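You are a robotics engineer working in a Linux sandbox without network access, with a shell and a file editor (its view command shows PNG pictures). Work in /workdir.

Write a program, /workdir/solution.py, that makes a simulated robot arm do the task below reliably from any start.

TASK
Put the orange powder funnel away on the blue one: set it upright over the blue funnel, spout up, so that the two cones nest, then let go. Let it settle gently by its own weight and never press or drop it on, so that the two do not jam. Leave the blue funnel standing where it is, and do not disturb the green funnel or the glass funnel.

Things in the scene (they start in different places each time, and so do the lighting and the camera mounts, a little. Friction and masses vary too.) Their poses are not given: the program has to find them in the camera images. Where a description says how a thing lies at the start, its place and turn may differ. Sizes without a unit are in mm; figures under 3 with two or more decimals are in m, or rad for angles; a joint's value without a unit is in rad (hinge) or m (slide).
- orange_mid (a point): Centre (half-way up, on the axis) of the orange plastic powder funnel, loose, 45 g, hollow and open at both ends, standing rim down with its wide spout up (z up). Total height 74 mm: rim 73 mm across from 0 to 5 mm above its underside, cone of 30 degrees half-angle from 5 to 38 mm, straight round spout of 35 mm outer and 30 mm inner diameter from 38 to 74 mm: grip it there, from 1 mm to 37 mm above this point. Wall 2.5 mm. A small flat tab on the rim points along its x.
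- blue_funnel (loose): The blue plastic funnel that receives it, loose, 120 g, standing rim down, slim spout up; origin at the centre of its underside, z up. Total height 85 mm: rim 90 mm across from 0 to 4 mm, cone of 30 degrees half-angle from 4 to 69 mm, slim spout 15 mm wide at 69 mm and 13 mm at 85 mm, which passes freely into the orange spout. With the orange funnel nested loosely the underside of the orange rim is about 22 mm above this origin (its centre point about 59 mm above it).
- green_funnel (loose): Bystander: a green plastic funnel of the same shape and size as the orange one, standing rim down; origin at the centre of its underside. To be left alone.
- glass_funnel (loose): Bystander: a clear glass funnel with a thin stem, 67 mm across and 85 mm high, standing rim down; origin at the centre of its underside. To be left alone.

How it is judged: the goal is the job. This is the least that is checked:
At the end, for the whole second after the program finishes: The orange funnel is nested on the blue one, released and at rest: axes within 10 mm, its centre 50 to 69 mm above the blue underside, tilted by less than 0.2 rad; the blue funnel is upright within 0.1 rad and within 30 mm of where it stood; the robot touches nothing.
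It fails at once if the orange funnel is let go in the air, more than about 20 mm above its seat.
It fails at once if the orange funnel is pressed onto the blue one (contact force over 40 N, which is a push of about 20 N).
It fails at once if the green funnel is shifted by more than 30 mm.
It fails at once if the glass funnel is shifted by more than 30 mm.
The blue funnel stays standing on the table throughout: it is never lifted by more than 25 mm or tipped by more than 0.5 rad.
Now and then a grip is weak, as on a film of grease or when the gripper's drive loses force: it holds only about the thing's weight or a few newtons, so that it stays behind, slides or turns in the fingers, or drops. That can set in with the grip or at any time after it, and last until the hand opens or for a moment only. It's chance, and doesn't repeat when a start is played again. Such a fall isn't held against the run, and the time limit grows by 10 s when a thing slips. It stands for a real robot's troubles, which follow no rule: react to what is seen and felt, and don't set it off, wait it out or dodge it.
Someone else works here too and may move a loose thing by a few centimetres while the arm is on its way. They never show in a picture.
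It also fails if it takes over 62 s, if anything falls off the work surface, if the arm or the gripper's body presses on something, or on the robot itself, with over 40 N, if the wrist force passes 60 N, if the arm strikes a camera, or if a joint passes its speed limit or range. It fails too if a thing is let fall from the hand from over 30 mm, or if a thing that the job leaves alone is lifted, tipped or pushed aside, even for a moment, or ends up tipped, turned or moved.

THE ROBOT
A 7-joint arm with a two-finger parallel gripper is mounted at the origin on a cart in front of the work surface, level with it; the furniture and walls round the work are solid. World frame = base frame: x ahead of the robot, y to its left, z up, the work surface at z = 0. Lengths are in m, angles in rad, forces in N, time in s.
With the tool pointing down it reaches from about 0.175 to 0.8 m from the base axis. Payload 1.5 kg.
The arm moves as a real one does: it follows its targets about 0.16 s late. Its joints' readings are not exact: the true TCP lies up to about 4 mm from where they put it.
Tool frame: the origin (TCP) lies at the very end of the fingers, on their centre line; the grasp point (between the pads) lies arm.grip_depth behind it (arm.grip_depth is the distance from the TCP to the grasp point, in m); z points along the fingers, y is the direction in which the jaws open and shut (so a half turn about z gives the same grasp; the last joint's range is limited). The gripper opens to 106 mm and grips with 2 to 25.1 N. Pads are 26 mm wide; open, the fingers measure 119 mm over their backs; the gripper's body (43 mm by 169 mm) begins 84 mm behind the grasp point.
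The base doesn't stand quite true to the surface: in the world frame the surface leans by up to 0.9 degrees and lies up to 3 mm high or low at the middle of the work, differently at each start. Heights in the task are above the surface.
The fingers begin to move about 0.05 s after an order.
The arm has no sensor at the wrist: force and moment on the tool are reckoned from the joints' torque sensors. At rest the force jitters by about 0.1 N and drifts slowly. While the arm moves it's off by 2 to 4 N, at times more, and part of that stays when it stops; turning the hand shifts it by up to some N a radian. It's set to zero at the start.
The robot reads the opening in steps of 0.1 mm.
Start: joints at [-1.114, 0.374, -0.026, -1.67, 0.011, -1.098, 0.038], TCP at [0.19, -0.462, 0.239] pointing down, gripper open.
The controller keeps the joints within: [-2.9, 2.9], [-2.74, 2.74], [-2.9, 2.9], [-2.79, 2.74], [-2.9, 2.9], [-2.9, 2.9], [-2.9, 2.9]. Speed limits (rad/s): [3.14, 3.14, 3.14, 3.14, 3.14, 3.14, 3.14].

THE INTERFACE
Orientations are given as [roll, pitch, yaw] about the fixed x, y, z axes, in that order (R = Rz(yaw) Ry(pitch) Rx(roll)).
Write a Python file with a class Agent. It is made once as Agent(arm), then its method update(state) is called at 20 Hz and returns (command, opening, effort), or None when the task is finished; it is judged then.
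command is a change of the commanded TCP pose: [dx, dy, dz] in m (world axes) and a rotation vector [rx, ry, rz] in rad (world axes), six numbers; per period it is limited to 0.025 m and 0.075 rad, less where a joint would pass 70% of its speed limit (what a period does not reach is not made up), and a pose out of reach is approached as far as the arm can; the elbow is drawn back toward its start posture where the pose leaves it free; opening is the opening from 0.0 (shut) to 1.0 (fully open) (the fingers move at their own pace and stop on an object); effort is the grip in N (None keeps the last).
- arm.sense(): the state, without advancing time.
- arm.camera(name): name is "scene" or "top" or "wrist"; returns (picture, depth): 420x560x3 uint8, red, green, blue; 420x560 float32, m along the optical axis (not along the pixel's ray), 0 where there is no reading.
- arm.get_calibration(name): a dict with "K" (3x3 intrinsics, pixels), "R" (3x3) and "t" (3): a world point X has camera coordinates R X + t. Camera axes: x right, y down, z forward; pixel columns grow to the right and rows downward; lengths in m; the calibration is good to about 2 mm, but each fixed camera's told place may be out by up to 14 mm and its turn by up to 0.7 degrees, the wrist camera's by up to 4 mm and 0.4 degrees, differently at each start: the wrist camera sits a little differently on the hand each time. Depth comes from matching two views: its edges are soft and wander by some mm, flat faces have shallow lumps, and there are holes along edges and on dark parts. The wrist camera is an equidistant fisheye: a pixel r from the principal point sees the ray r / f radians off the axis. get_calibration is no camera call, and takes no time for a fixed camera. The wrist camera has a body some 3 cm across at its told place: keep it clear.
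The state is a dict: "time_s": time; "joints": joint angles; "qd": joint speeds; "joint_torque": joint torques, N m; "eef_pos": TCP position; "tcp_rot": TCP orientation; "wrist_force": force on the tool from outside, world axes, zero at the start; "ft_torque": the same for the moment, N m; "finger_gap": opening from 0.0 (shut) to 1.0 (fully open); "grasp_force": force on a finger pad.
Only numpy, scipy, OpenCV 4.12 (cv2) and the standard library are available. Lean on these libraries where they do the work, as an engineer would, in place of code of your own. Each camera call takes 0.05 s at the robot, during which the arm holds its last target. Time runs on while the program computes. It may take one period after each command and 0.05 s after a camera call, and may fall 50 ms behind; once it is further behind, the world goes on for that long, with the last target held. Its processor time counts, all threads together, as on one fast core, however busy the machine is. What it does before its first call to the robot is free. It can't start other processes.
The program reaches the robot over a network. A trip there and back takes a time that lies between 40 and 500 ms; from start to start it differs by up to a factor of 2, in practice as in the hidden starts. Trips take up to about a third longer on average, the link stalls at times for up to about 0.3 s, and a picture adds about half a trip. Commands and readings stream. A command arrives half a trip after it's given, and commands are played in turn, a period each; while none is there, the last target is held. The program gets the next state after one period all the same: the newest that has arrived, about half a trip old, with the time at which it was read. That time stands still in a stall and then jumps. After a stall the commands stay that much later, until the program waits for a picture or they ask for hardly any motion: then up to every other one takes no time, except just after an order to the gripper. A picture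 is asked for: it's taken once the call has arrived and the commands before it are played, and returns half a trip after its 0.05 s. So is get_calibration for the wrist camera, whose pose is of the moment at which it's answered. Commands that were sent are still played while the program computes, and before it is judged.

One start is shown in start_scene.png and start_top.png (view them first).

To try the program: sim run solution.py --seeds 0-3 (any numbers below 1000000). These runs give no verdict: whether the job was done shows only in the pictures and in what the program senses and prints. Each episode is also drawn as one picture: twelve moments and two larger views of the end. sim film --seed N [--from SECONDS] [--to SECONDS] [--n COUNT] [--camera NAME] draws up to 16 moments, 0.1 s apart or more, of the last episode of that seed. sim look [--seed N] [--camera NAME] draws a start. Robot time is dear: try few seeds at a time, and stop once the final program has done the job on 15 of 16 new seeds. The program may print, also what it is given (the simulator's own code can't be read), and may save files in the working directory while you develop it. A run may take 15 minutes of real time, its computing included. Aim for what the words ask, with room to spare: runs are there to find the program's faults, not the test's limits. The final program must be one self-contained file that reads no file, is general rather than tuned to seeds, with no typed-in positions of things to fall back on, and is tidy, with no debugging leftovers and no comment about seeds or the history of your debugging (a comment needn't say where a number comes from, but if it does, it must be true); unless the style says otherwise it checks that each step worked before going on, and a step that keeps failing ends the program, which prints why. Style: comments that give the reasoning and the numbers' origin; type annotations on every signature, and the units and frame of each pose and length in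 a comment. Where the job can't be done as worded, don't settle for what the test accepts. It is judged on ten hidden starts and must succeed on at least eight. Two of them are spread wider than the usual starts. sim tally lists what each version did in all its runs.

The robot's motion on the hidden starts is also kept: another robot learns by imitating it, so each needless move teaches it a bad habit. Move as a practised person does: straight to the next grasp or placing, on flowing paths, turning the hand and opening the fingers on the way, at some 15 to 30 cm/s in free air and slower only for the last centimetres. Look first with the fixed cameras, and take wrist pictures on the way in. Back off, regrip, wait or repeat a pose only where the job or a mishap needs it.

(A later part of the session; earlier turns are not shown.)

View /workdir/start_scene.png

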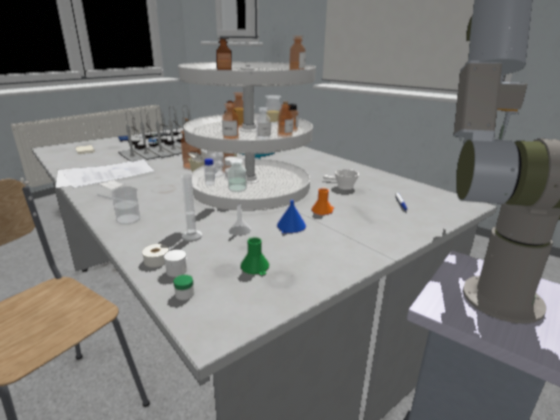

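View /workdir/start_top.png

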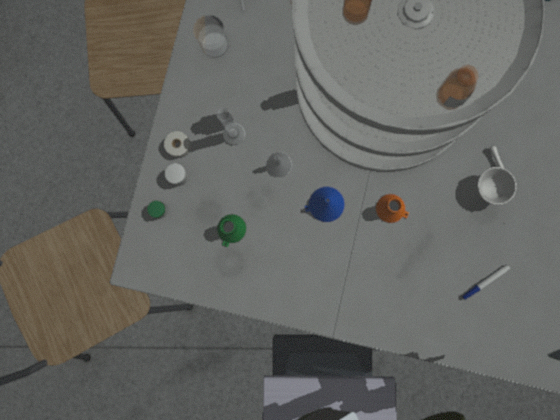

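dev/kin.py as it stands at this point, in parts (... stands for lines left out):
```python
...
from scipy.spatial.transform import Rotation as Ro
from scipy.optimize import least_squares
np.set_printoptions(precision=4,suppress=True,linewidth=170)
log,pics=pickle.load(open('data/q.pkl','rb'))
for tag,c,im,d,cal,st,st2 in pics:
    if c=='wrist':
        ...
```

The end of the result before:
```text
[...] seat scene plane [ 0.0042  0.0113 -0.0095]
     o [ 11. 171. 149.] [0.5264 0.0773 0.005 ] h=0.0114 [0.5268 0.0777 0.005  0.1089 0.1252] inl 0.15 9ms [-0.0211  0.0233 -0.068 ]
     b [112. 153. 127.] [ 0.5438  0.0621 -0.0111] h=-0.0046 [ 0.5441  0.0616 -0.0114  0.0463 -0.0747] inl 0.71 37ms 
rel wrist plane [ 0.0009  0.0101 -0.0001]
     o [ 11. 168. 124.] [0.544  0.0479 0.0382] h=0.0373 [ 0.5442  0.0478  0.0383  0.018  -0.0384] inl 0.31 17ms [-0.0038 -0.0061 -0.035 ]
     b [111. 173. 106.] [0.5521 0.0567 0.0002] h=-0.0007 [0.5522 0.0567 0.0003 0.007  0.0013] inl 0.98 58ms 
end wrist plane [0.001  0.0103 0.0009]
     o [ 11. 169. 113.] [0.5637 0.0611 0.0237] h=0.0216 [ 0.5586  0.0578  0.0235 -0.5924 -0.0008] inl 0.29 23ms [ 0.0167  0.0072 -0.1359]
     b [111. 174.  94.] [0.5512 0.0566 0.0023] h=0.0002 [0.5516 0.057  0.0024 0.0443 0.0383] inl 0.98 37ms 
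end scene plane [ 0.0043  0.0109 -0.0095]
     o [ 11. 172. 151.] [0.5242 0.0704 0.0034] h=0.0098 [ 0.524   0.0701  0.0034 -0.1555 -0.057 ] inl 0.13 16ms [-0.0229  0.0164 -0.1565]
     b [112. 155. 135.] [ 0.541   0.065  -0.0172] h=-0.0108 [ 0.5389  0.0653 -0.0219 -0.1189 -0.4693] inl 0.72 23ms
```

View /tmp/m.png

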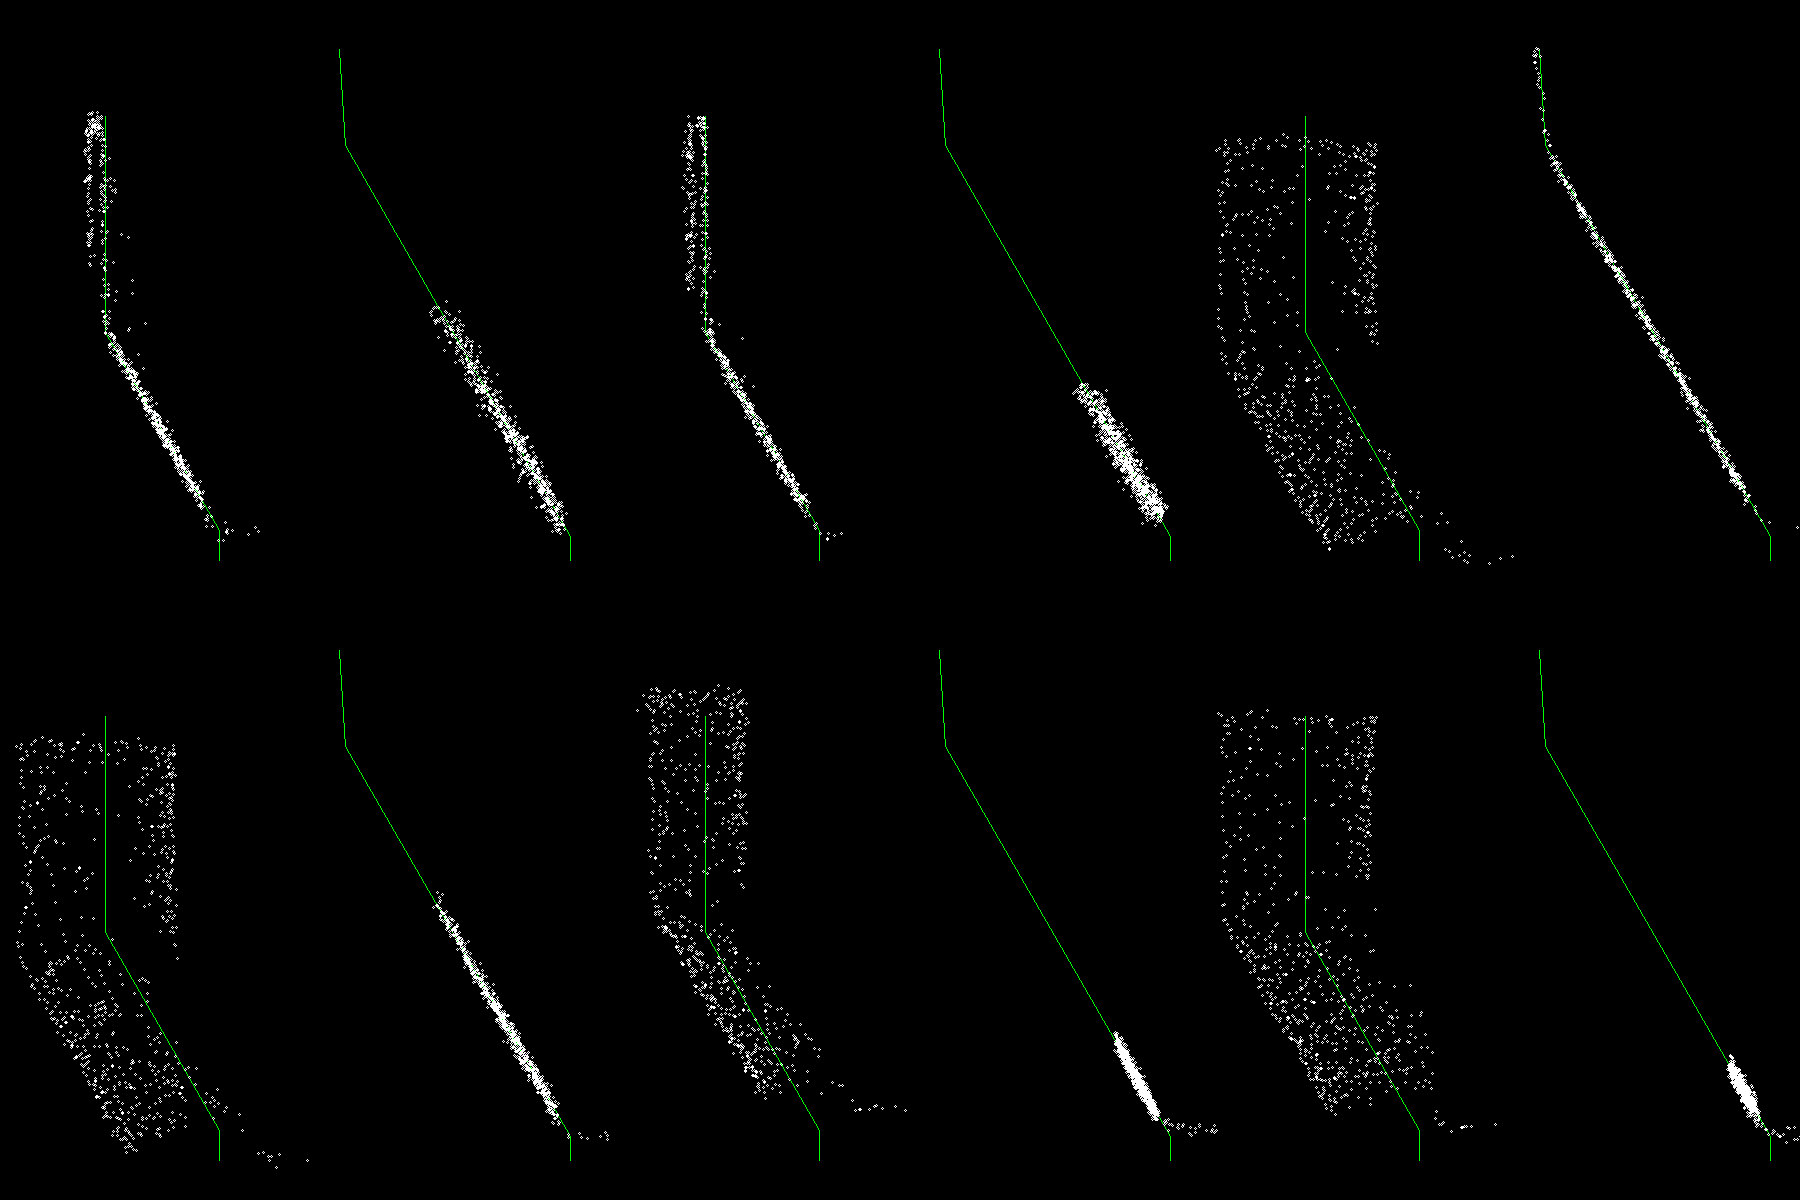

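```bash
cd /workdir; cat > solution.py <<'E'
"""Nest the orange powder funnel on the blue one.

The top camera finds both funnels roughly and maps what stands around them. The hand's heading
and lean are chosen so that arm, hand and wrist camera stay clear of that map. One wrist picture
on the way in to each funnel then gives its pose to about a millimetre. The orange funnel is
lowered by sight, not by touch: the force reading is off by 2 to 4 N in motion, while the blue
funnel weighs only 1.2 N. After a slip the funnel is found again, standing or lying, and regripped.

Lengths are in m, angles in rad, forces in N and times in s. Positions, directions and rotations
are in the world frame unless a comment says tool frame. The tool frame has its origin at the TCP,
z along the fingers, y along the jaws' travel and x toward the wrist camera.
"""
from __future__ import annotations

from typing import Any, Callable, Generator, NamedTuple, Optional, Sequence

import cv2
import numpy as np
from scipy.interpolate import BPoly
from scipy.optimize import least_squares
from scipy.spatial.transform import Rotation

cv2.setNumThreads(1)  # all threads' time is charged, so more of them gain nothing

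Array = np.ndarray
Steps = Generator[Array, None, Any]  # yields one six-number command per period
UP = np.array([0.0, 0.0, 1.0])


class Pose(NamedTuple):
    """Pose of the tool in the world frame."""
    pos: Array  # TCP, m
    rot: Array  # 3x3, its columns are the tool's axes


class Funnel(NamedTuple):
    """Pose of a funnel, in the world frame or, while held, in the tool frame."""
    origin: Array  # centre of the rim's underside, m
    axis: Array  # unit vector from rim to spout

    def to_tool(self, tool: Pose) -> Funnel:
        return Funnel(tool.rot.T @ (self.origin - tool.pos), tool.rot.T @ self.axis)

    def to_world(self, tool: Pose) -> Funnel:
        return Funnel(tool.pos + tool.rot @ self.origin, tool.rot @ self.axis)


class Shape(NamedTuple):
    """What a funnel looks like."""
    name: str
    hue: tuple[int, int]  # range on OpenCV's scale of 0 to 180
    profile: Array  # rows of (radius, height) along the middle of the wall, m, funnel's own frame
    half_wall: float  # from that profile to the visible surface, m


class Leg(NamedTuple):
    """One smooth move from rest to rest."""
    points: Array  # Bezier control points of the TCP, m, world frame
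    start_rot: Array  # 3x3, tool to world
    end_rot: Array
    turn: float  # change of heading, rad; kept apart since it may be more than half a turn


class Route(NamedTuple):
    """A flight to where the wrist picture is taken, and the short way in from there."""
    flight: Leg
    way_in: Leg


class Mishap(Exception):
    """A step did not work, but the job can be taken up again."""


class GiveUp(Exception):
    """The job cannot be finished."""


# ---- The funnels. Sizes are the task's; the hues seen in the pictures are about 11 and 111.
# The inside of the orange funnel shows too, so its profile runs in the middle of the 2.5 mm wall.
ORANGE = Shape("orange", (4, 22), 1e-3 * np.array(
    [[35.25, 1.25], [35.25, 4.7], [16.25, 37.7], [16.25, 72.75]]), 0.00125)
BLUE = Shape("blue", (100, 125), 1e-3 * np.array([[45, 0], [45, 4], [7.5, 69], [6.5, 85]]), 0.0)
SPOUT_WIDTH = 0.035  # m
BLUE_HEIGHT = 0.085  # m; no funnel is taller
SEAT_HEIGHT = 0.022  # orange rim above the blue origin when nested, m
GRIP_HEIGHT = 0.058  # grasp point above the orange rim, m: the fingertips end 8 mm above the cone
CARRY_HEIGHT = 0.115  # rim above the surface, m: clears all funnels even if slid 28 mm to the tips
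RELEASE_GAP = 0.001  # left for the funnel to settle by its own weight, m
UPRIGHT = 0.15  # a funnel tilted by less than this can be gripped from any side, rad

# ---- The gripper.
FULL_GAP = 0.106  # m
PAD_HALF_WIDTH = 0.013  # m
OPEN_GAP = 0.070  # m: 17 mm to spare on each side of the spout, yet no wider than the rim
CARRY_GRIP = 15.0  # N, a wide margin over the funnel's weight of 0.45 N
SEAT_GRIP = 4.0  # N: the spout slides in the pads long before the 20 N push that jams the cones

# ---- Motion.
PERIOD = 0.05  # s
CRUISE_SPEED = 0.28  # m/s in free air
ARRIVAL_SPEED = 0.04  # m/s at the end of a way in
TURN_SPEED = 1.2  # rad/s, under the command limit of 1.5
JOINT_SPEED = 1.6  # rad/s; from 2.2 on the controller drops part of the motion
RAMP_PERIODS = 7  # to speed up or slow down: about 1 m/s^2 on average
SETTLE_PERIODS = 4  # covers the arm's lag of 0.16 s, so a picture and its pose belong together
BUMP_FORCE = 12.0  # N, three times the force error of the moving arm
CLEARANCE = 0.035  # wanted from obstacles, m: the top camera may be out by 14 mm + 0.7 deg at 1.4 m
SAME_PLACE = 0.020  # a smaller surprise is taken as that camera's error, not as a moved thing, m
TRIES = 4  # of any one step

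# ---- The arm, fitted to its joint and TCP readings. Each row: the joint's axis and the offset
# to the next joint (the last to the TCP), m, in that joint's frame.
JOINT_AXES = np.array([[0, 0, 1], [0, 1, 0], [0, 0, 1], [0, -1, 0], [0, 0, 1], [0, -1, 0],
                       [0, 0, 1]], float)
LINKS = np.array([[0, 0.097, 0.2866], [0, 0, 0.4666], [0, -0.0744, 0], [0, 0, 0.3726],
                  [0, -0.0466, 0], [0, 0, 0], [0, 0, 0.3136]])
# rad; inside the controller's range, and tighter at elbow and wrist lest the arm fold onto itself.
JOINT_RANGE = np.array([2.7, 2.0, 2.7, 2.6, 2.7, 2.0, 2.75])
# Balls that cover the hand as the depth cameras show it: (x, y, z, radius), m, tool frame.
HAND_BALLS = np.array(
    [[x, y, z, 0.007] for x in (-0.007, 0.007) for y in (-0.038, 0.038) for z in (-0.007, -0.04)]
    + [[0, y, z, 0.027] for y in (-0.065, -0.022, 0.022, 0.065) for z in (-0.112, -0.155)]  # body
    + [[0, 0, z, 0.03] for z in (-0.2, -0.25)]  # flange
    + [[0.077, -0.015, -0.153, 0.022]])  # wrist camera


# ======================================== Geometry ========================================

def unit(vector: Array) -> Array:
    return vector / (np.linalg.norm(vector, axis=-1, keepdims=True) + 1e-12)


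def distance(a: Array, b: Array) -> float:
    return float(np.linalg.norm(a - b))


def angle_between(a: Array, b: Array) -> float:
    """Angle between two unit vectors, rad."""
    return float(np.arccos(np.clip(a @ b, -1.0, 1.0)))


def matrices(rotvec: Array) -> Array:
    """Rotation matrices for rotation vectors (rad) stacked in any shape."""
    return Rotation.from_rotvec(rotvec.reshape(-1, 3)).as_matrix().reshape(*rotvec.shape, 3)


def hand_rotation(heading: float, lean: float) -> Array:
    """Tool-to-world rotation with level jaws and the camera's side facing `heading` (rad).

    At a lean of 0 the fingers point down; a positive lean (rad) tips the hand backward.
    """
    return Rotation.from_euler("xyz", [np.pi, -lean, heading]).as_matrix()


def heading_and_lean(rot: Array) -> tuple[float, float]:
    """The inverse of hand_rotation, rad."""
    return float(np.arctan2(rot[0, 1], -rot[1, 1])), float(np.arctan2(rot[2, 0], -rot[2, 2]))


def seat_error(orange: Funnel, blue: Funnel) -> tuple[float, float, float]:
    """How far the orange funnel's centre is beside (m) and above (m) its seat; its tilt (rad)."""
    half_height = 0.037
    offset = orange.origin + half_height * orange.axis - blue.origin
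    height = float(offset @ blue.axis)
    return (distance(offset, height * blue.axis), height - half_height - SEAT_HEIGHT,
            angle_between(orange.axis, blue.axis))


def is_nested(orange: Funnel, blue: Funnel) -> bool:
    """Tighter than the task's 10 mm, 9 mm and 0.2 rad, to leave room for measuring error."""
    beside, above, tilt = seat_error(orange, blue)
    return beside < 0.007 and abs(above) < 0.007 and tilt < UPRIGHT


# ========================================= Seeing =========================================

def pixel_rays(intrinsics: Array, fisheye: bool) -> Array:
    """For each pixel, the camera-frame point (m) that a depth reading of 1 m stands for."""
    rows, cols = np.mgrid[:420, :560]
    x = (cols - intrinsics[0, 2]) / intrinsics[0, 0]
    y = (rows - intrinsics[1, 2]) / intrinsics[1, 1]
    if fisheye:
        off_axis = np.hypot(x, y) + 1e-9
        stretch = np.tan(off_axis) / off_axis
        x, y = x * stretch, y * stretch
    return np.dstack([x, y, np.ones_like(x)]).astype(np.float32)


def wall_distance(points: Array, funnel: Funnel, shape: Shape) -> tuple[Array, Array]:
    """Distances (m) of world points from the funnel's profile; their slopes in (origin, axis)."""
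    offset = points - funnel.origin
    height = offset @ funnel.axis
    radial = offset - np.outer(height, funnel.axis)
    radius = np.linalg.norm(radial, axis=1)
    edges = np.diff(shape.profile, axis=0)
    away = np.column_stack([radius, height])[:, None] - shape.profile[:-1]
    away -= np.clip((away * edges).sum(2) / (edges ** 2).sum(1), 0, 1)[..., None] * edges
    away = away[np.arange(len(points)), (away ** 2).sum(2).argmin(1)]
    outward, along = unit(away).T
    radial = unit(radial)
    slopes = np.hstack([-outward[:, None] * radial - np.outer(along, funnel.axis),
                        (along * radius - outward * height)[:, None] * radial])
    return np.linalg.norm(away, axis=1), slopes


def refine(points: Array, guess: Funnel, shape: Shape, standing: bool, scale: float) -> Funnel:
    """Fit the profile to world points (m), discounting those more than `scale` (m) off it.

    A standing funnel may only slide on the surface; any other is free in place and tilt.
    """
    across = np.linalg.svd(guess.axis[None])[2][1:].T
    freedom = np.zeros((6, 2 if standing else 5))
    freedom[:3, :2] = across
    if not standing:
        freedom[:3, 2] = guess.axis
        freedom[3:, 3:] = across / 0.04  # tilt as travel at mid-height, so all unknowns are in m

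    def moved(x: Array) -> Funnel:
        change = freedom @ x
        return Funnel(guess.origin + change[:3], unit(guess.axis + change[3:]))

    def residuals(x: Array) -> Array:
        return wall_distance(points, moved(x), shape)[0]

    def jacobian(x: Array) -> Array:
        return wall_distance(points, moved(x), shape)[1] @ freedom

    return moved(least_squares(residuals, np.zeros(freedom.shape[1]), jacobian, loss="cauchy",
                               f_scale=scale, x_scale=0.02, ftol=1e-3, max_nfev=15).x)


class View:
    """One picture as coloured points in the world frame, with the work surface fitted to them."""

    def __init__(self, picture: Array, depth: Array, rays: Array, camera: Pose) -> None:
        self.eye = camera.pos  # m
        self.hsv = cv2.cvtColor(picture, cv2.COLOR_RGB2HSV)
        self.valid = depth > 0
        self.points = cv2.transform(rays * depth[..., None], np.c_[camera.rot, camera.pos])  # m
        # The surface, z = plane . (x, y, 1), from the points in an ever thinner slab (m) round it.
        sample = self.points[::8, ::8][self.valid[::8, ::8]]
        design = np.c_[sample[:, :2], np.ones(len(sample))]
        self.plane = np.zeros(3)
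        for slab in (0.03, 0.012, 0.006, 0.003):
            near = np.abs(design @ self.plane - sample[:, 2]) < slab
            if near.sum() > 100:
                self.plane = np.linalg.lstsq(design[near], sample[near, 2], rcond=None)[0]
        self.normal = unit(np.r_[-self.plane[:2], 1.0])

    def height(self, points: Array) -> Array:
        """Height of world points above the surface, m."""
        return points[..., 2] - points[..., :2] @ self.plane[:2] - self.plane[2]

    def patches(self, shape: Shape, trim: int, ceiling: float) -> list[Array]:
        """World points (m) of each patch of the funnel's colour, the largest first.

        `trim` pixels are cut off the edges, where depth is soft. Patches under the surface or over
        `ceiling` (m) are left out: the wooden chairs and amber bottles have the same hue.
        """
        # The funnels' saturation is about 170, that of the grey surroundings far lower.
        mask = cv2.inRange(self.hsv, (shape.hue[0], 90, 25), (shape.hue[1], 255, 255))
        count, labels, stats, _ = cv2.connectedComponentsWithStats(mask)
        core = (cv2.erode(mask, np.ones((2 * trim + 1,) * 2, np.uint8)) > 0) & self.valid
        points, labels = self.points[core].astype(float), labels[core]
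        found = [points[labels == i] for i in range(1, count) if stats[i, cv2.CC_STAT_AREA] > 60]
        found = [p for p in found if len(p) > 40 and 0 < np.median(self.height(p)) < ceiling]
        return sorted(found, key=len, reverse=True)

    def spot(self, shape: Shape) -> Optional[Funnel]:
        """Rough place of a funnel, taken as standing, from a fixed camera."""
        for points in self.patches(shape, 0, BLUE_HEIGHT):
            # A funnel's points spread over 10 mm in two directions, those of a pen's cap in one.
            if np.sqrt(np.linalg.eigvalsh(np.cov(points.T))[1]) > 0.009:
                middle = np.percentile(points[:, :2], [5, 95], axis=0).mean(axis=0)
                return Funnel(np.r_[middle, 0.0], UP)
        return None

    def fit(self, points: Array, axis: Array, shape: Shape, standing: bool) -> tuple[float, Funnel]:
        """Share of the points that the funnel explains, and its pose, from a guess of its axis."""
        origin = points.mean(axis=0) - 0.035 * axis  # what shows centres near half the height
        if standing:
            origin = origin - self.height(origin) * UP
        funnel = refine(points[::3], Funnel(origin, axis), shape, standing, 0.008)
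        for scale in (0.002, 0.001):  # m, down to the noise of the wrist camera's depth
            # The camera sees the near face of the wall: move each point to the wall's middle.
            normals = wall_distance(points, funnel, shape)[1][:, :3]
            facing = np.sign(((points - self.eye) * normals).sum(axis=1, keepdims=True))
            middle = points + shape.half_wall * facing * normals
            funnel = refine(middle, funnel, shape, standing, scale)
        return float(np.mean(wall_distance(middle, funnel, shape)[0] < 0.002)), funnel

    def measure_orange(self, likely_axis: Array) -> Optional[Funnel]:
        """Pose of the orange funnel in a wrist picture, however it stands, lies or is held."""
        # On its side it rests on rim and spout, the axis 15 degrees under the level.
        other_axes = [unit(np.array([np.cos(a), np.sin(a), -0.27]))
                      for a in np.arange(8) * np.pi / 4] + [UP, -UP]
        for points in self.patches(ORANGE, 2, 0.25)[:2]:
            if len(points) < 600:  # pixels; the whole funnel covers several thousand
                break
            points = points[::len(points) // 500]
            share, funnel = self.fit(points, likely_axis, ORANGE, False)
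            if share < 0.85:  # a right fit explains over 0.9 of the points
                for axis in other_axes:
                    other_share, other = self.fit(points[::2], axis, ORANGE, False)
                    if other_share > share:
                        share, funnel = other_share, other
            if share > 0.75:
                return funnel
        return None

    def measure_blue(self) -> Optional[Funnel]:
        """Pose of the standing blue funnel in a wrist picture, if enough of it shows."""
        for points in self.patches(BLUE, 2, BLUE_HEIGHT)[:2]:
            if len(points) < 600:  # pixels
                break
            points = points[::len(points) // 500]
            share, funnel = self.fit(points, self.normal, BLUE, True)
            # The mean direction from the axis is shorter than 0.88 once 100 degrees of cone show.
            one_sided = np.linalg.norm(unit((points - funnel.origin)[:, :2]).mean(axis=0))
            if share > 0.7 and one_sided < 0.88:
                return funnel
        return None


class Obstacles:
    """Distance to whatever stands on the surface, each thing taken as solid down to it."""

    # A grid (m, world frame) over the arm's reach ahead of its base, up to above the wrist.
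    CORNER = np.array([0.0, -0.8, 0.0])
    CELL = np.array([0.005, 0.005, 0.015])
    SIZE = np.array([200, 320, 42])

    def __init__(self, view: View, tcp: Array, left_out: Sequence[Funnel]) -> None:
        self.shift = np.zeros(3)  # from the view's world frame to the true one, m
        points = view.points[view.valid]
        points[:, 2] = view.height(points)
        points = points[points[:, 2] > 0.012]  # m, above the lumps in the depth
        # The arm is no obstacle to itself; it lies within 0.22 m of the line from base to TCP.
        line = tcp[:2]
        foot = np.clip(points[:, :2] @ line / (line @ line), 0, 1)[:, None] * line
        keep = (np.linalg.norm(points[:, :2] - foot, axis=1) > 0.22) | (points[:, 2] < 0.1)
        for funnel in left_out:
            keep &= np.linalg.norm((points - funnel.origin)[:, :2], axis=1) > 0.05  # m, rim + blur
        cells = np.rint((points[keep] - self.CORNER) / self.CELL).astype(int)
        cells = cells[((cells >= 0) & (cells < self.SIZE))[:, :2].all(axis=1)]
        tops = np.full(self.SIZE[:2], -1)
        np.maximum.at(tops, (cells[:, 0], cells[:, 1]), cells[:, 2])
        # Squared level distance in each layer, then the nearest over the layers just beneath.
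        level = np.stack([cv2.distanceTransform((tops < k).astype(np.uint8), cv2.DIST_L2, 5)
                          for k in range(self.SIZE[2])])
        level = np.minimum(level * float(self.CELL[0]), 1.0) ** 2
        self.squared = level.copy()  # m^2, indexed by z, x, y
        for k in range(1, 5):
            np.minimum(self.squared[k:], level[:-k] + float(k * self.CELL[2]) ** 2,
                       out=self.squared[k:])

    def distance(self, points: Array) -> Array:
        """Distance (m) of world points from the nearest obstacle or the robot's own column."""
        cells = np.rint((points - self.shift - self.CORNER) / self.CELL).astype(int)
        x, y, z = np.moveaxis(np.clip(cells, 0, self.SIZE - 1), -1, 0)
        # Column and shoulder, taken as a cylinder of 0.12 m radius and 0.38 m height.
        column = np.maximum(np.hypot(points[..., 0], points[..., 1]) - 0.12, points[..., 2] - 0.38)
        return np.minimum(np.sqrt(self.squared[z, x, y]), column)


# ======================================== Planning ========================================

def sample(legs: Sequence[Leg], progress: Array) -> Pose:
    """Tool poses along the legs at each progress (0 to 1), stacked as [progress, leg]."""
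    points, start, end, turn = (np.array(field) for field in zip(*legs))
    pos = BPoly(points.transpose(1, 0, 2)[:, None], [0, 1])(progress)
    twist = np.outer(turn, UP)
    swing = Rotation.from_matrix(matrices(-twist) @ end @ start.transpose(0, 2, 1)).as_rotvec()
    # The hand turns in the middle of a leg, away from the things at either end.
    share = np.clip((progress - 0.05) / 0.85, 0, 1)[:, None, None]
    share = share ** 2 * (3 - 2 * share)
    return Pose(pos, matrices(share * twist) @ matrices(share * swing) @ start)


def forward(joints: Array) -> tuple[Array, Array, Array]:
    """For rows of joint angles (rad): places (m) of joints and TCP, joint axes, tool rotation."""
    turns = matrices(joints[..., None] * JOINT_AXES)
    rot, places, axes = np.eye(3), [np.zeros((len(joints), 3))], []
    for i in range(7):
        rot = rot @ turns[:, i]
        axes.append(rot @ JOINT_AXES[i])
        places.append(places[-1] + rot @ LINKS[i])
    # The tool frame is the last joint's, turned half round its z.
    return np.stack(places, axis=1), np.stack(axes, axis=1), rot * [-1, -1, 1]


def follow(path: Pose, joints: Array, home: Array) -> Array:
    """Joint angles (rad) that the controller is expected to pass along sampled legs.

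    Like it, this takes the least joint motion and spends the spare freedom on nearing `home`.
    """
    joints = np.broadcast_to(joints, (path.pos.shape[1], 7))
    pull = 3.0 / len(path.pos)  # the elbow mostly settles within one leg
    passed = []
    for pos, rot in zip(*path):
        places, axes, tool = forward(joints)
        error = np.c_[pos - places[:, 7], 0.5 * np.cross(tool, rot, axis=1).sum(axis=2)]
        columns = np.concatenate([np.cross(axes, places[:, 7:] - places[:, :7]), axes], axis=2)
        jacobian = columns.transpose(0, 2, 1)
        inverse = columns @ np.linalg.inv(jacobian @ columns + 1e-6 * np.eye(6))
        # The elbow only gives way while the tool moves.
        wish = np.minimum(pull, 3 * np.linalg.norm(error, axis=1, keepdims=True)) * (home - joints)
        joints = joints + wish + (inverse @ (error[..., None] - jacobian @ wish[..., None]))[..., 0]
        passed.append(joints)
    return np.array(passed)


def pick_route(start: Pose, orange: Funnel, turn: float, lean: float, grip_depth: float) -> Route:
    """Route to the grasp on the spout, the heading changed by `turn` and the hand at `lean`."""
    rot = hand_rotation(heading_and_lean(start.rot)[0] + turn, lean)
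    grasp = orange.origin + GRIP_HEIGHT * orange.axis + grip_depth * rot[:, 2]  # TCP, m
    # Beside a lying funnel the pads' corners stay 6 mm above its rim's lowest point.
    floor = orange.origin[2] - ORANGE.profile[0, 0] * np.hypot(*orange.axis[:2])
    grasp[2] = max(grasp[2], floor + 0.006 + PAD_HALF_WIDTH * abs(np.sin(lean)))
    # Look as late as is safe, since the funnel may be moved: from 30 mm over the tallest funnel.
    out = unit(UP - rot[:, 2])
    look = grasp + out * max(0.065, (BLUE_HEIGHT + 0.03 - grasp[2]) / out[2])
    across = (look - start.pos) * [1, 1, 0]
    arch = min(0.06, 0.3 * np.linalg.norm(across))  # m: the flight curves down into the way in
    early = start.pos + 0.3 * across
    early[2] = max(early[2], look[2] + arch)
    flight = np.array([start.pos, early, look + arch * out - 0.1 * across, look])
    return Route(Leg(flight, start.rot, rot, turn),
                 Leg(np.array([look, grasp + 0.055 * out, grasp + 0.035 * out, grasp]), rot, rot, 0))


def place_route(start: Pose, held: Funnel, blue: Funnel, turn: float, detour: float) -> Route:
    """Route that seats the held funnel (tool frame), bowed toward the base by `detour` (m)."""
    axis = start.rot @ held.axis
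    righting = unit(np.cross(axis, matrices(-turn * UP) @ blue.axis))
    tilt = angle_between(matrices(turn * UP) @ axis, blue.axis)
    rot = matrices(turn * UP) @ matrices(tilt * righting) @ start.rot
    seat = blue.origin + (SEAT_HEIGHT + RELEASE_GAP) * blue.axis - rot @ held.origin  # TCP, m
    over = seat + (CARRY_HEIGHT - SEAT_HEIGHT) * blue.axis
    # The held funnel hides what is under it, the more so as the lean brings the camera over it.
    # So the picture is taken from 35 to 85 mm short, on the side the hand comes from.
    heading, lean = heading_and_lean(rot)
    behind = -np.array([np.cos(heading), np.sin(heading), 0.0])
    coming = 0.035 * unit((start.pos - over) * [1, 1, 0])
    aside = coming @ rot[:, 1]
    look = (over + np.copysign(min(max(abs(aside), 0.17 * lean), 0.075), aside) * rot[:, 1]
            + min(max(coming @ behind, 0.06 * lean, 0.015), 0.04) * behind)
    # Straight up at first, so that the rim is above its neighbours before it passes them.
    rise = max(look[2] - start.pos[2], 0.0)
    across = (look - start.pos) * [1, 1, 0]
    top = start.pos + 1.15 * rise * UP
    bow = -detour * unit((top + 0.5 * across) * [1, 1, 0])
    flight = np.array([start.pos, start.pos + 0.55 * rise * UP, top, top + 0.45 * across + bow,
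                       look - 0.2 * across + 0.1 * rise * UP + bow, look])
    return Route(Leg(flight, start.rot, rot, turn),
                 Leg(np.array([look, over, over - 0.02 * blue.axis, seat]), rot, rot, 0))


class Planner:
    """Chooses among routes by trying each on a model of the arm."""

    TURNS = np.arange(-10, 11) * 0.35  # rad; either way round, as the last joint's range is limited
    BLOCKED = 100.0  # cost of a collision or of a pose out of reach; a free route costs about 1

    def __init__(self, obstacles: Obstacles, home: Array, grip_depth: float) -> None:
        self.obstacles = obstacles
        self.home = home  # start posture, rad
        self.grip_depth = grip_depth  # m

    def rate(self, routes: Sequence[Route], joints: Array, blue: Funnel) -> tuple[Array, Array]:
        """Cost of each route, and the joint angles (rad) at its end."""
        flight = sample([route.flight for route in routes], np.linspace(0, 1, 13)[1:])
        way_in = sample([route.way_in for route in routes], np.array([0.4, 0.7, 1.0, 1.0]))
        path = Pose(*(np.concatenate(part) for part in zip(flight, way_in)))
        passed = follow(path, joints, self.home)
        places = forward(passed.reshape(-1, 7))[0].reshape(*passed.shape[:2], 8, 3)
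        elbow, forearm_end, wrist = places[:, :, 3], places[:, :, 4], places[:, :, 5]
        # The wrist's housing runs on past the forearm; it and the forearm are under 0.09 m thick.
        arm = np.stack([wrist, forearm_end, 1.6 * forearm_end - 0.6 * wrist,
                        0.75 * forearm_end + 0.25 * elbow, 0.5 * (forearm_end + elbow)], axis=2)
        hand = path.pos[:, :, None] + HAND_BALLS[:, :3] @ path.rot.swapaxes(2, 3)
        balls = np.concatenate([hand, arm], axis=2)
        radii = np.r_[HAND_BALLS[:, 3], [0.045] * arm.shape[2]]
        # The blue funnel may have moved since the map was made, so it enters as a 30 degree cone.
        x, y, z = np.moveaxis(balls - blue.origin, -1, 0)
        to_blue = np.maximum(0.866 * (np.hypot(x, y) - 0.047) + 0.5 * z, z - BLUE_HEIGHT)
        to_surface = np.where(radii > 0.01, z + 0.015, np.inf)  # better known; fingers may near it
        nearest = np.minimum(self.obstacles.distance(balls), np.minimum(to_blue, to_surface))
        room = (nearest - radii).min(axis=2)  # m

        # Weighted so that 10 mm less room than wanted on the way in is worth a turn of 1 rad.
        cost = 1.5 * (np.clip(1 - room / CLEARANCE, 0, None) ** 2).sum(axis=0)
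        cost += 0.4 * np.linalg.norm(np.diff(passed, axis=0), axis=2).sum(axis=0)
        cost += np.clip(0.25 - np.abs(passed[..., 5]), 0, None).max(axis=0)  # a straight wrist
        blocked = ((room[3:].min(axis=0) < 0)  # a tight start is no reason to stay there
                   | (np.abs(passed[3:]) > JOINT_RANGE).any(axis=(0, 2))
                   | (np.linalg.norm(places[-1, :, 7] - path.pos[-1], axis=1) > 0.01))
        return cost + self.BLOCKED * blocked, passed[-1]

    def pick(self, start: Pose, joints: Array, orange: Funnel, blue: Funnel) -> Route:
        """Best route to a grasp from which the funnel can also be seated."""
        if angle_between(orange.axis, UP) < UPRIGHT:
            # Leaning back by 0.45 rad draws the wrist camera in to right above the spout.
            grasps = [(turn, lean) for turn in self.TURNS for lean in (0.0, 0.22, 0.45)]
        else:
            # The jaws must lie across the spout; the hand then tips about them to right the funnel,
            # which is only possible while it ends up short of level (1.4 rad).
            along = np.arctan2(orange.axis[1], orange.axis[0])
            heading = heading_and_lean(start.rot)[0]
            turns = (along - heading) % np.pi + np.pi * np.arange(-2, 2)
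            grasps = [(turn, lean) for turn in turns for lean in np.arange(-8, 9) * 0.15
                      if angle_between(-hand_rotation(heading + turn, lean)[:, 2], orange.axis) < 1.4]
        if not grasps:
            raise GiveUp("the orange funnel is upside down and no grasp can right it")
        routes = [pick_route(start, orange, turn, lean, self.grip_depth) for turn, lean in grasps]
        costs, ends = self.rate(routes, joints, blue)
        leans = np.array([lean for _, lean in grasps])
        costs += np.abs(leans)  # an upright hand sees more and holds more of the spout

        # The lean is fixed once the funnel is held, so try the placing for the best of each lean.
        order = np.argsort(costs)
        shortlist = order[np.sort(np.unique(leans[order], return_index=True)[1])][:8]
        onward = []
        for i in shortlist:
            grasp = Pose(routes[i].way_in.points[-1], routes[i].way_in.end_rot)
            onward += [place_route(grasp, orange.to_tool(grasp), blue, turn, 0.04)
                       for turn in self.TURNS]
        placing = self.rate(onward, np.repeat(ends[shortlist], len(self.TURNS), axis=0), blue)[0]
        totals = costs[shortlist] + placing.reshape(len(shortlist), -1).min(axis=1)
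        if totals.min() >= self.BLOCKED:
            raise GiveUp("there is no room to grip the orange funnel and seat it")
        return routes[shortlist[totals.argmin()]]

    def place(self, start: Pose, joints: Array, held: Funnel, blue: Funnel) -> Route:
        """Best route to the seat for the held funnel (tool frame)."""
        options = [(turn, detour) for turn in self.TURNS for detour in (0.0, 0.1)]
        routes = [place_route(start, held, blue, turn, detour) for turn, detour in options]
        costs = self.rate(routes, joints, blue)[0] + [detour for _, detour in options]
        if costs.min() >= self.BLOCKED:
            raise GiveUp("there is no room for the hand over the blue funnel")
        return routes[costs.argmin()]


def schedule(leg: Leg, joints: Array, home: Array, gentle: bool) -> Array:
    """Progress (0 to 1) along the leg after each period; a gentle leg slows for its last part."""
    knots = np.linspace(0, 1, 25)
    path = sample([leg], knots)
    lengths = np.linalg.norm(np.diff(path.pos[:, 0], axis=0), axis=1)  # m
    rotations = Rotation.from_matrix(path.rot[:, 0])
    speed = CRUISE_SPEED
    if gentle:  # 30 mm/s faster for each cm still to go
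        speed = np.minimum(speed, ARRIVAL_SPEED + 3.0 * (lengths.sum() - lengths.cumsum()))
    joint_travel = np.abs(np.diff(follow(path, joints, home)[:, 0], axis=0)).max(axis=1)
    times = np.max([lengths / speed, joint_travel / JOINT_SPEED,
                    (rotations[1:] * rotations[:-1].inv()).magnitude() / TURN_SPEED], axis=0)
    clock = np.r_[0.0, np.cumsum(times + 1e-6)]  # s
    # Run that clock at a rate that rises and falls smoothly.
    rate = np.convolve(np.ones(int(np.ceil(clock[-1] / PERIOD))),
                       np.hanning(RAMP_PERIODS + 2)[1:-1])
    return np.interp(rate.cumsum() / rate.sum() * clock[-1], clock, knots)


# ========================================= Acting =========================================

class Agent:
    """Runs the job as one generator that yields a command each period."""

    def __init__(self, arm: Any) -> None:
        self.arm = arm
        self.state: dict[str, Any] = arm.sense()
        self.home = np.array(self.state["joints"])  # rad
        self.start = self.tool()
        self.target = self.start  # the pose commanded so far
        self.gap = OPEN_GAP  # ordered opening, m
        self.effort = CARRY_GRIP  # N
        # Asked once, at rest: each later question would cost a trip over the network.
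        told = arm.get_calibration("wrist")
        self.wrist_rays = pixel_rays(told["K"], fisheye=True)
        self.mount = Pose(self.start.rot.T @ (-told["R"].T @ told["t"] - self.start.pos),
                          self.start.rot.T @ told["R"].T)  # wrist camera, m, tool frame
        self.orange: Funnel  # where each funnel was last seen
        self.blue: Funnel
        self.planner: Planner
        self.steps = self.job()

    def update(self, state: dict[str, Any]) -> Optional[tuple[Array, float, float]]:
        self.state = state
        try:
            command = next(self.steps, None)
        except GiveUp as reason:
            print(f"Stopped: {reason}.")
            return None
        return None if command is None else (command, self.gap / FULL_GAP, self.effort)

    # ---- Sensing.

    def tool(self) -> Pose:
        """The tool's pose as last read."""
        return Pose(np.array(self.state["eef_pos"]),
                    Rotation.from_euler("xyz", self.state["tcp_rot"]).as_matrix())

    def opening(self) -> float:
        """The gap between the pads as last read, m."""
        return self.state["finger_gap"] * FULL_GAP

    def slipped(self) -> bool:
        """Whether the jaws, ordered shut, have closed well past the spout's width."""
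        return self.gap == 0 and self.opening() < SPOUT_WIDTH - 0.008

    def fixed_view(self, name: str) -> View:
        told = self.arm.get_calibration(name)
        return View(*self.arm.camera(name), pixel_rays(told["K"], fisheye=False),
                    Pose(-told["R"].T @ told["t"], told["R"].T))

    def wrist_view(self) -> Generator[Array, None, View]:
        """Take a wrist picture as soon as the arm has caught up with its target."""
        yield from self.hold(SETTLE_PERIODS)
        picture, depth = self.arm.camera("wrist")
        self.state = self.arm.sense()
        # Motion that the controller dropped is not made up, so count on from where the arm is.
        tool = self.target = self.tool()
        return View(picture, depth, self.wrist_rays,
                    Pose(tool.pos + tool.rot @ self.mount.pos, tool.rot @ self.mount.rot))

    # ---- Moving.

    def hold(self, periods: int) -> Steps:
        for _ in range(periods):
            yield np.zeros(6)

    def wait_for(self, done: Callable[[], bool]) -> Generator[Array, None, bool]:
        """Hold until `done`, for at most 1.5 s: the longest trip, a stall, the fingers' travel."""
        for _ in range(round(1.5 / PERIOD)):
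            if done():
                break
            yield np.zeros(6)
        return done()

    def step_to(self, pose: Pose) -> Array:
        """The command that takes the target to `pose`."""
        command = np.r_[pose.pos - self.target.pos,
                        Rotation.from_matrix(pose.rot @ self.target.rot.T).as_rotvec()]
        self.target = pose
        return command

    def move(self, leg: Leg, gentle: bool = False) -> Steps:
        """Drive along a leg. A slip ends it, and so does a bump on a gentle one."""
        progress = schedule(leg, self.state["joints"], self.home, gentle)
        path = sample([leg], progress)
        resting_force = np.array(self.state["wrist_force"])
        for pos, rot in zip(path.pos[:, 0], path.rot[:, 0]):
            # From 35 mm over the seat the blue spout is inside the cone, so a light grip is safe.
            if gentle and self.gap == 0 and distance(pos, leg.points[-1]) < 0.035:
                self.effort = SEAT_GRIP
            command = self.step_to(Pose(pos, rot))
            yield command
            if gentle and distance(self.state["wrist_force"], resting_force) > BUMP_FORCE:
                # The target has run ahead of the blocked arm: take it back at once, and 10 mm more.
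                for back in np.linspace(pos, self.tool().pos + 0.01 * UP, 5)[1:]:
                    yield self.step_to(Pose(back, rot))
                raise Mishap("the hand met something on its way in")
            if self.slipped():
                for share in (0.8, 0.6, 0.4, 0.2):  # brake without a jolt
                    yield self.step_to(Pose(self.target.pos + share * command[:3], rot))
                raise Mishap("the funnel slipped out of the fingers")

    def move_by(self, shift: Array, gentle: bool = False) -> Steps:
        """Move straight by `shift` (m) without turning."""
        pos, rot = self.target
        yield from self.move(Leg(np.array([pos, pos + shift]), rot, rot, 0.0), gentle)

    def go_in(self, route: Route) -> Steps:
        """Take the route's way in from where the hand is, blending any correction into it."""
        points = np.vstack([self.target.pos, route.way_in.points[1:]])
        yield from self.move(Leg(points, self.target.rot, route.way_in.end_rot, route.flight.turn),
                             gentle=True)

    def open_hand(self) -> Steps:
        def is_open() -> bool:
            return self.opening() > SPOUT_WIDTH + 0.005

        self.gap = OPEN_GAP
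        if not (yield from self.wait_for(is_open)):
            raise GiveUp("the gripper does not open")
        self.effort = CARRY_GRIP

    # ---- The job.

    def job(self) -> Steps:
        self.survey()
        for attempt in range(TRIES):
            try:
                if attempt > 0:
                    yield from self.recover()
                yield from self.reach(first=attempt == 0)
                if not is_nested(self.orange, self.blue):  # a slip may have seated it already
                    yield from self.grip()
                    yield from self.place()
                    yield from self.release()
            except Mishap as mishap:
                print(f"At {self.state['time_s']:.1f} s {mishap}.")
                continue
            beside, above, tilt = seat_error(self.orange, self.blue)
            print(f"Nested: {1e3 * beside:.1f} mm off the axis, {1e3 * above:+.1f} mm from the "
                  f"nominal seat, tilted {tilt:.3f} rad.")
            return
        raise GiveUp(f"the funnel is not nested after {TRIES} attempts")

    def survey(self) -> None:
        """Find both funnels and map the obstacles while the arm is still out of the picture."""
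        view = self.fixed_view("top")
        found = []
        for shape in (ORANGE, BLUE):
            funnel = view.spot(shape) or self.fixed_view("scene").spot(shape)
            if funnel is None:
                raise GiveUp(f"neither fixed camera shows the {shape.name} funnel")
            found.append(funnel)
        self.orange, self.blue = found
        self.planner = Planner(Obstacles(view, self.start.pos, found), self.home,
                               self.arm.grip_depth)

    def sight_orange(self) -> Generator[Array, None, tuple[Optional[Funnel], Optional[Funnel]]]:
        """Measure the loose orange funnel once it lies still, and the blue one if it shows."""
        last = self.orange
        for _ in range(12):  # pictures: some 6 s for a fallen funnel to stop rolling
            view = yield from self.wrist_view()
            seen = view.measure_orange(last.axis)
            if (seen is None or angle_between(seen.axis, view.normal) < 0.05
                    or distance(seen.origin, last.origin) < 0.002):
                break
            last = seen
        return seen, view.measure_blue()

    def search(self) -> Steps:
        """Find the orange funnel with the fixed cameras, drawing the arm aside if it hides it."""
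        for _ in range(TRIES):
            seen = self.fixed_view("top").spot(ORANGE) or self.fixed_view("scene").spot(ORANGE)
            if seen is not None:
                self.orange = seen
                return
            yield from self.move_by(0.4 * (self.start.pos - self.target.pos))
        raise GiveUp("no camera shows the orange funnel")

    def reach(self, first: bool) -> Steps:
        """Bring the open fingers round the spout, unless the funnel proves to be nested."""
        route = self.planner.pick(self.target, self.state["joints"], self.orange, self.blue)
        for _ in range(TRIES):
            yield from self.move(route.flight)
            seen, blue = yield from self.sight_orange()
            if seen is None:
                yield from self.search()
                route = self.planner.pick(self.target, self.state["joints"], self.orange, self.blue)
                continue
            surprise = (seen.origin - self.orange.origin) * [1, 1, 0]  # m
            as_mapped = (first and np.linalg.norm(surprise) < SAME_PLACE
                         and angle_between(seen.axis, UP) < UPRIGHT)
            if as_mapped:  # the top camera's error, so it holds for all that camera showed
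                self.planner.obstacles.shift = surprise
                self.blue = Funnel(self.blue.origin + surprise, UP)
            self.orange, self.blue = seen, blue or self.blue
            if is_nested(self.orange, self.blue):
                return
            if as_mapped:
                lean = heading_and_lean(route.way_in.end_rot)[1]
                route = pick_route(self.target, seen, 0.0, lean, self.arm.grip_depth)
            else:
                route = self.planner.pick(self.target, self.state["joints"], seen, self.blue)
            if self.is_near(route):
                yield from self.go_in(route)
                return
        raise Mishap("the orange funnel could not be measured from close by")

    def is_near(self, route: Route) -> bool:
        """Whether the way in can take up the route's flight: under 70 mm and 0.45 rad."""
        rotation = Rotation.from_matrix(route.flight.end_rot @ self.target.rot.T).magnitude()
        return (max(rotation, abs(route.flight.turn)) < 0.45
                and distance(route.flight.points[-1], self.target.pos) < 0.07)

    def grip(self) -> Steps:
        """Close on the spout; its width and the pads' force tell whether that worked."""
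        def is_firm() -> bool:
            return self.state["grasp_force"] > 0.6 * CARRY_GRIP or self.slipped()

        for _ in range(TRIES):
            self.gap = 0.0
            firm = yield from self.wait_for(is_firm)
            if abs(self.opening() - SPOUT_WIDTH) > 0.004:
                raise Mishap(f"the jaws closed to {1e3 * self.opening():.0f} mm, not on the spout")
            if firm:
                return
            print(f"At {self.state['time_s']:.1f} s the grip is weak: gripping again.")
            yield from self.open_hand()
        raise GiveUp("the gripper does not build up its force")

    def sight_held(self, held: Funnel) -> Generator[Array, None, tuple[Funnel, Optional[Funnel]]]:
        """The held funnel (tool frame) and the blue one, if it shows, from a single picture.

        Errors of the camera's mount and of the joint readings cancel between the two.
        """
        view = yield from self.wrist_view()
        seen = view.measure_orange(held.to_world(self.target).axis)
        if seen is not None:
            held = seen.to_tool(self.target)
        # Its grasp point is over 40 mm from the TCP only once the spout has left the pads.
        if self.slipped() or np.linalg.norm(held.origin + GRIP_HEIGHT * held.axis) > 0.04:
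            raise Mishap("the funnel slipped out of the fingers")
        self.orange = held.to_world(self.target)
        return held, view.measure_blue()

    def place(self) -> Steps:
        """Carry the funnel over the blue one and lower it to its seat."""
        held = self.orange.to_tool(self.target)
        route = self.planner.place(self.target, self.state["joints"], held, self.blue)
        for _ in range(TRIES):
            yield from self.move(route.flight)
            held, blue = yield from self.sight_held(held)
            if blue is None:  # hidden by the held funnel: 60 mm further back it shows
                heading = heading_and_lean(self.target.rot)[0]
                yield from self.move_by(-0.06 * np.array([np.cos(heading), np.sin(heading), 0.0]))
                held, blue = yield from self.sight_held(held)
            expected = self.blue
            self.blue = blue or self.fixed_view("scene").spot(BLUE) or expected
            if blue is not None and distance(blue.origin, expected.origin) < SAME_PLACE / 2:
                route = place_route(self.target, held, blue, 0.0, 0.0)
            else:
                route = self.planner.place(self.target, self.state["joints"], held, self.blue)
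                if blue is None or not self.is_near(route):
                    continue
            if (yield from self.seat(route, held)):
                return
            print(f"At {self.state['time_s']:.1f} s the funnel missed its seat: lifting it again.")
            self.effort = CARRY_GRIP
            route = self.planner.place(self.target, self.state["joints"], held, self.blue)
        raise GiveUp("the funnel could not be brought onto the blue one and is still held")

    def seat(self, route: Route, held: Funnel) -> Generator[Array, None, bool]:
        """Lower the held funnel (tool frame); True if it is then seen to be ready to let go."""
        try:
            yield from self.go_in(route)
        except Mishap:
            if self.slipped():
                raise
        for _ in range(TRIES):
            held, blue = yield from self.sight_held(held)
            self.blue = blue or self.blue
            beside, above, tilt = seat_error(self.orange, self.blue)
            if beside > 0.008 or tilt > 2 * UPRIGHT:  # 8 mm is the play between the two spouts
                return False
            if above < RELEASE_GAP + 0.002:  # m, allowing for the measuring error
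                return True
            seat = self.blue.origin + (SEAT_HEIGHT + RELEASE_GAP) * self.blue.axis
            yield from self.move_by(seat - self.orange.origin, gentle=True)
        return False

    def release(self) -> Steps:
        """Let go, draw the fingers 40 mm clear of the spout and check how the funnel settled."""
        yield from self.open_hand()
        yield from self.move_by(0.07 * unit(UP - self.target.rot[:, 2]))
        seen, blue = yield from self.sight_orange()
        self.orange, self.blue = seen or self.orange, blue or self.blue
        if seen is None or not is_nested(seen, self.blue):
            raise Mishap("the funnel was not seen to settle in its seat")

    def recover(self) -> Steps:
        """After a mishap: open, rise above the funnels and find the orange one again."""
        yield from self.open_hand()
        rise = BLUE_HEIGHT + 0.04 - self.target.pos[2]  # m
        if rise > 0.01:
            yield from self.move_by(rise * UP)
        seen, blue = yield from self.sight_orange()
        self.blue = blue or self.blue
        if seen is None:
            yield from self.search()
        else:
            self.orange = seen
E
cat > dev/off.py <<'E'
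import sys,pickle,glob,time;sys.path.insert(0,'.')
from solution import *
np.set_printoptions(precision=4,suppress=True,linewidth=170)
log,pics=pickle.load(open('data/q.pkl','rb'))
def mk(im,dp,cal,c): return View(im,dp,pixel_rays(cal['K'],c=='wrist'),Pose(-cal['R'].T@cal['t'],cal['R'].T))
for tag,c,im,dp,cal,st,st2 in pics:
    v=mk(im,dp,cal,c);t=time.process_time()
    if c=='wrist':
        o=v.measure_orange(UP);b=v.measure_blue();print(tag,o and tuple(o),b and b.origin,o and b and np.array(seat_error(o,b)),'%.0fms'%((time.process_time()-t)*1e3))
    else: print(tag,c,[f and f.origin for f in (v.spot(ORANGE),v.spot(BLUE))])
d=pickle.load(open(sorted(glob.glob('data/p_*'))[0],'rb'));st=d['st']
t=time.process_time();v=mk(*d['top'],'top');o,b=v.spot(ORANGE),v.spot(BLUE);print(o,b,time.process_time()-t)
ob=Obstacles(v,st['eef_pos'],[o,b]);print(time.process_time()-t)
P=Planner(ob,st['joints'],.0115);s=Pose(st['eef_pos'],Rotation.from_euler('xyz',st['tcp_rot']).as_matrix())
print(forward(st['joints'][None])[0][0,7]-s.pos,abs(forward(st['joints'][None])[2][0]-s.rot).max())
r=P.pick(s,st['joints'],o,b);print(time.process_time()-t,heading_and_lean(r.way_in.end_rot));c,q=P.rate([r],st['joints'],b);print(c,q)
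g=Pose(r.way_in.points[-1],r.way_in.end_rot);t=time.process_time();r2=P.place(g,q[0],o.to_tool(g),b);print(time.process_time()-t,heading_and_lean(r2.way_in.end_rot),P.rate([r2],q[0],b))
t=time.process_time();print([len(schedule(l,j,st['joints'],ge))*.05 for l,j,ge in((r.flight,st['joints'],0),(r.way_in,q[0],1),(r2.flight,q[0],0))],time.process_time()-t)
for i in range(1,9):
    h=cv2.cvtColor(cv2.imread(f'pics/look_{i}.png'),cv2.COLOR_BGR2HSV)[160:300,180:500].reshape(-1,3)
    print(np.percentile(h[:,1],90),[np.percentile(h[(h[:,0]>=a)&(h[:,0]<=b_)&(h[:,1]>70)],[10,50,90],axis=0).T.ravel() for a,b_ in((0,30),(95,135))])
E
python3 dev/off.py
```

```text
start scene [array([ 0.4035, -0.1928,  0.    ]), array([0.5358, 0.0782, 0.    ])]
start (array([ 0.4167, -0.2052, -0.0028]), array([ 0.0092, -0.0073,  0.9999])) None None 15ms
start top [array([ 0.4252, -0.2004,  0.    ]), array([0.5586, 0.0624, 0.    ])]
h1 scene [array([ 0.4048, -0.1959,  0.    ]), array([0.5127, 0.0722, 0.    ])]
h1 top [array([ 0.4251, -0.1992,  0.    ]), array([0.5595, 0.0624, 0.    ])]
h1 None [0.5564 0.059  0.0012] None 10ms
h2 scene [array([ 0.4043, -0.1969,  0.    ]), array([0.5362, 0.0791, 0.    ])]
h2 top [array([ 0.4251, -0.2005,  0.    ]), array([0.5591, 0.0623, 0.    ])]
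h3 scene [array([ 0.4047, -0.1981,  0.    ]), array([0.5364, 0.0777, 0.    ])]
h3 top [array([ 0.4251, -0.2001,  0.    ]), array([0.5593, 0.0624, 0.    ])]
h3 None [0.5563 0.0598 0.0006] None 10ms
pre_t (array([ 0.4194, -0.2044, -0.0042]), array([-0.0078, -0.0198,  0.9998])) [0.5547 0.0617 0.0001] [ 0.2988 -0.0223  0.0091] 20ms
pre (array([ 0.4097, -0.2052, -0.0015]), array([ 0.0489, -0.0333,  0.9982])) [0.5444 0.0617 0.0003] [ 0.2991 -0.0223  0.0029] 21ms
at (array([ 0.4185, -0.2069, -0.0032]), array([-0.0015, -0.013 ,  0.9999])) None None 24ms
grip (array([ 0.4175, -0.2071, -0.0031]), array([ 0.0006, -0.0157,  0.9999])) None None 27ms
up (array([ 0.4167, -0.2067,  0.106 ]), array([ 0.0014, -0.0152,  0.9999])) [0.5543 0.0596 0.0021] [0.2985 0.0855 0.0026] 26ms
near (array([0.5106, 0.0352, 0.1068]), array([ 0.0075, -0.0137,  0.9999])) [0.5552 0.0593 0.0008] [0.0499 0.0843 0.0086] 24ms
over (array([0.5503, 0.056 , 0.1014]), array([ 0.0075, -0.0141,  0.9999])) [0.5557 0.059  0.0013] [0.0053 0.0781 0.0096] 23ms
over scene [None, array([0.5349, 0.0799, 0.    ])]
over top [None, None]
half (array([0.5495, 0.0556, 0.0513]), array([ 0.0096, -0.0126,  0.9999])) [0.5546 0.0585 0.0003] [0.0053 0.029  0.0099] 26ms
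seat (array([0.5507, 0.0559, 0.0246]), array([ 0.0013, -0.0159,  0.9999])) [0.5517 0.0565 0.0006] [0.0012 0.0019 0.006 ] 28ms
seat scene [array([0.5336, 0.0697, 0.    ]), array([0.5309, 0.078 , 0.    ])]
rel (array([0.5517, 0.056 , 0.023 ]), array([-0.0112, -0.0177,  0.9998])) [0.5517 0.0564 0.0009] [0.0006 0.0001 0.0127] 22ms
end (array([0.5515, 0.0561, 0.0244]), array([-0.0065, -0.0145,  0.9999])) [0.5513 0.0567 0.002 ] [0.0005 0.0004 0.0068] 25ms
end scene [array([0.5347, 0.0673, 0.    ]), array([0.5323, 0.0762, 0.    ])]
Funnel(origin=array([ 0.5526, -0.0654,  0.    ]), axis=array([0., 0., 1.])) Funnel(origin=array([ 0.5879, -0.2498,  0.    ]), axis=array([0., 0., 1.])) 0.009369202000000021
0.07845285099999999
[-0.0001  0.      0.    ] 5.134781488891349e-16
0.11258641800000002 (-0.13048454156914116, 0.22000000000000003)
[0.6202] [[-0.2051  0.6063  0.1822 -1.9791 -0.3373 -0.3619  0.3681]]
0.01320707100000007 (0.9195154584308587, 0.2199999999996434) (array([1.3061]), array([[-0.8734,  0.7427,  0.645 , -1.6219, -0.2785, -0.8438, -1.1184]]))
[2.3000000000000003, 0.9500000000000001, 1.5] 0.01234815900000008
16.0 [array([ 10. ,  13. ,  14. , 117.6, 205. , 235. ,  84. , 114. , 133. ]), array([107. , 109. , 112. , 140.5, 193. , 224. ,  83. ,  91. , 106. ])]
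12.0 [array([ 10. ,  13. ,  14. , 114.7, 204. , 231. ,  75. , 106. , 148. ]), array([108. , 110. , 113. , 130.7, 194. , 224. ,  62. ,  92. , 116. ])]
13.0 [array([  9. ,  12. ,  14. , 122.4, 206. , 234. , 112. , 122. , 139. ]), array([108., 110., 113., 133., 191., 225.,  84.,  91.,  98.])]
12.0 [array([ 10. ,  13. ,  15. , 120. , 207. , 236. ,  79.7, 108. , 119. ]), array([107. , 109. , 112. , 138.6, 199. , 232. ,  89. ,  95. , 103. ])]
12.0 [array([  9. ,  12. ,  15. , 121.9, 205. , 236. ,  78.9, 108. , 122. ]), array([108. , 110. , 113. , 136. , 198.5, 230. ,  83. ,  94. , 103. ])]
16.0 [array([  9. ,  10. ,  15. ,  97.8, 150. , 166. ,  80. , 106. , 113. ]), array([110. , 112. , 115. , 112.4, 137. , 153. ,  83. ,  88. ,  95. ])]
13.0 [array([ 10. ,  13. ,  15. , 120.6, 204. , 235. ,  72. , 102. , 112. ]), array([108., 110., 113., 135., 198., 231.,  83.,  88.,  93.])]
16.0 [array([ 10. ,  13. ,  17. , 117.6, 207. , 237. ,  95. , 117. , 130. ]), array([107. , 110. , 113. , 141.6, 196. , 230. ,  78. ,  87. ,  96. ])]
```

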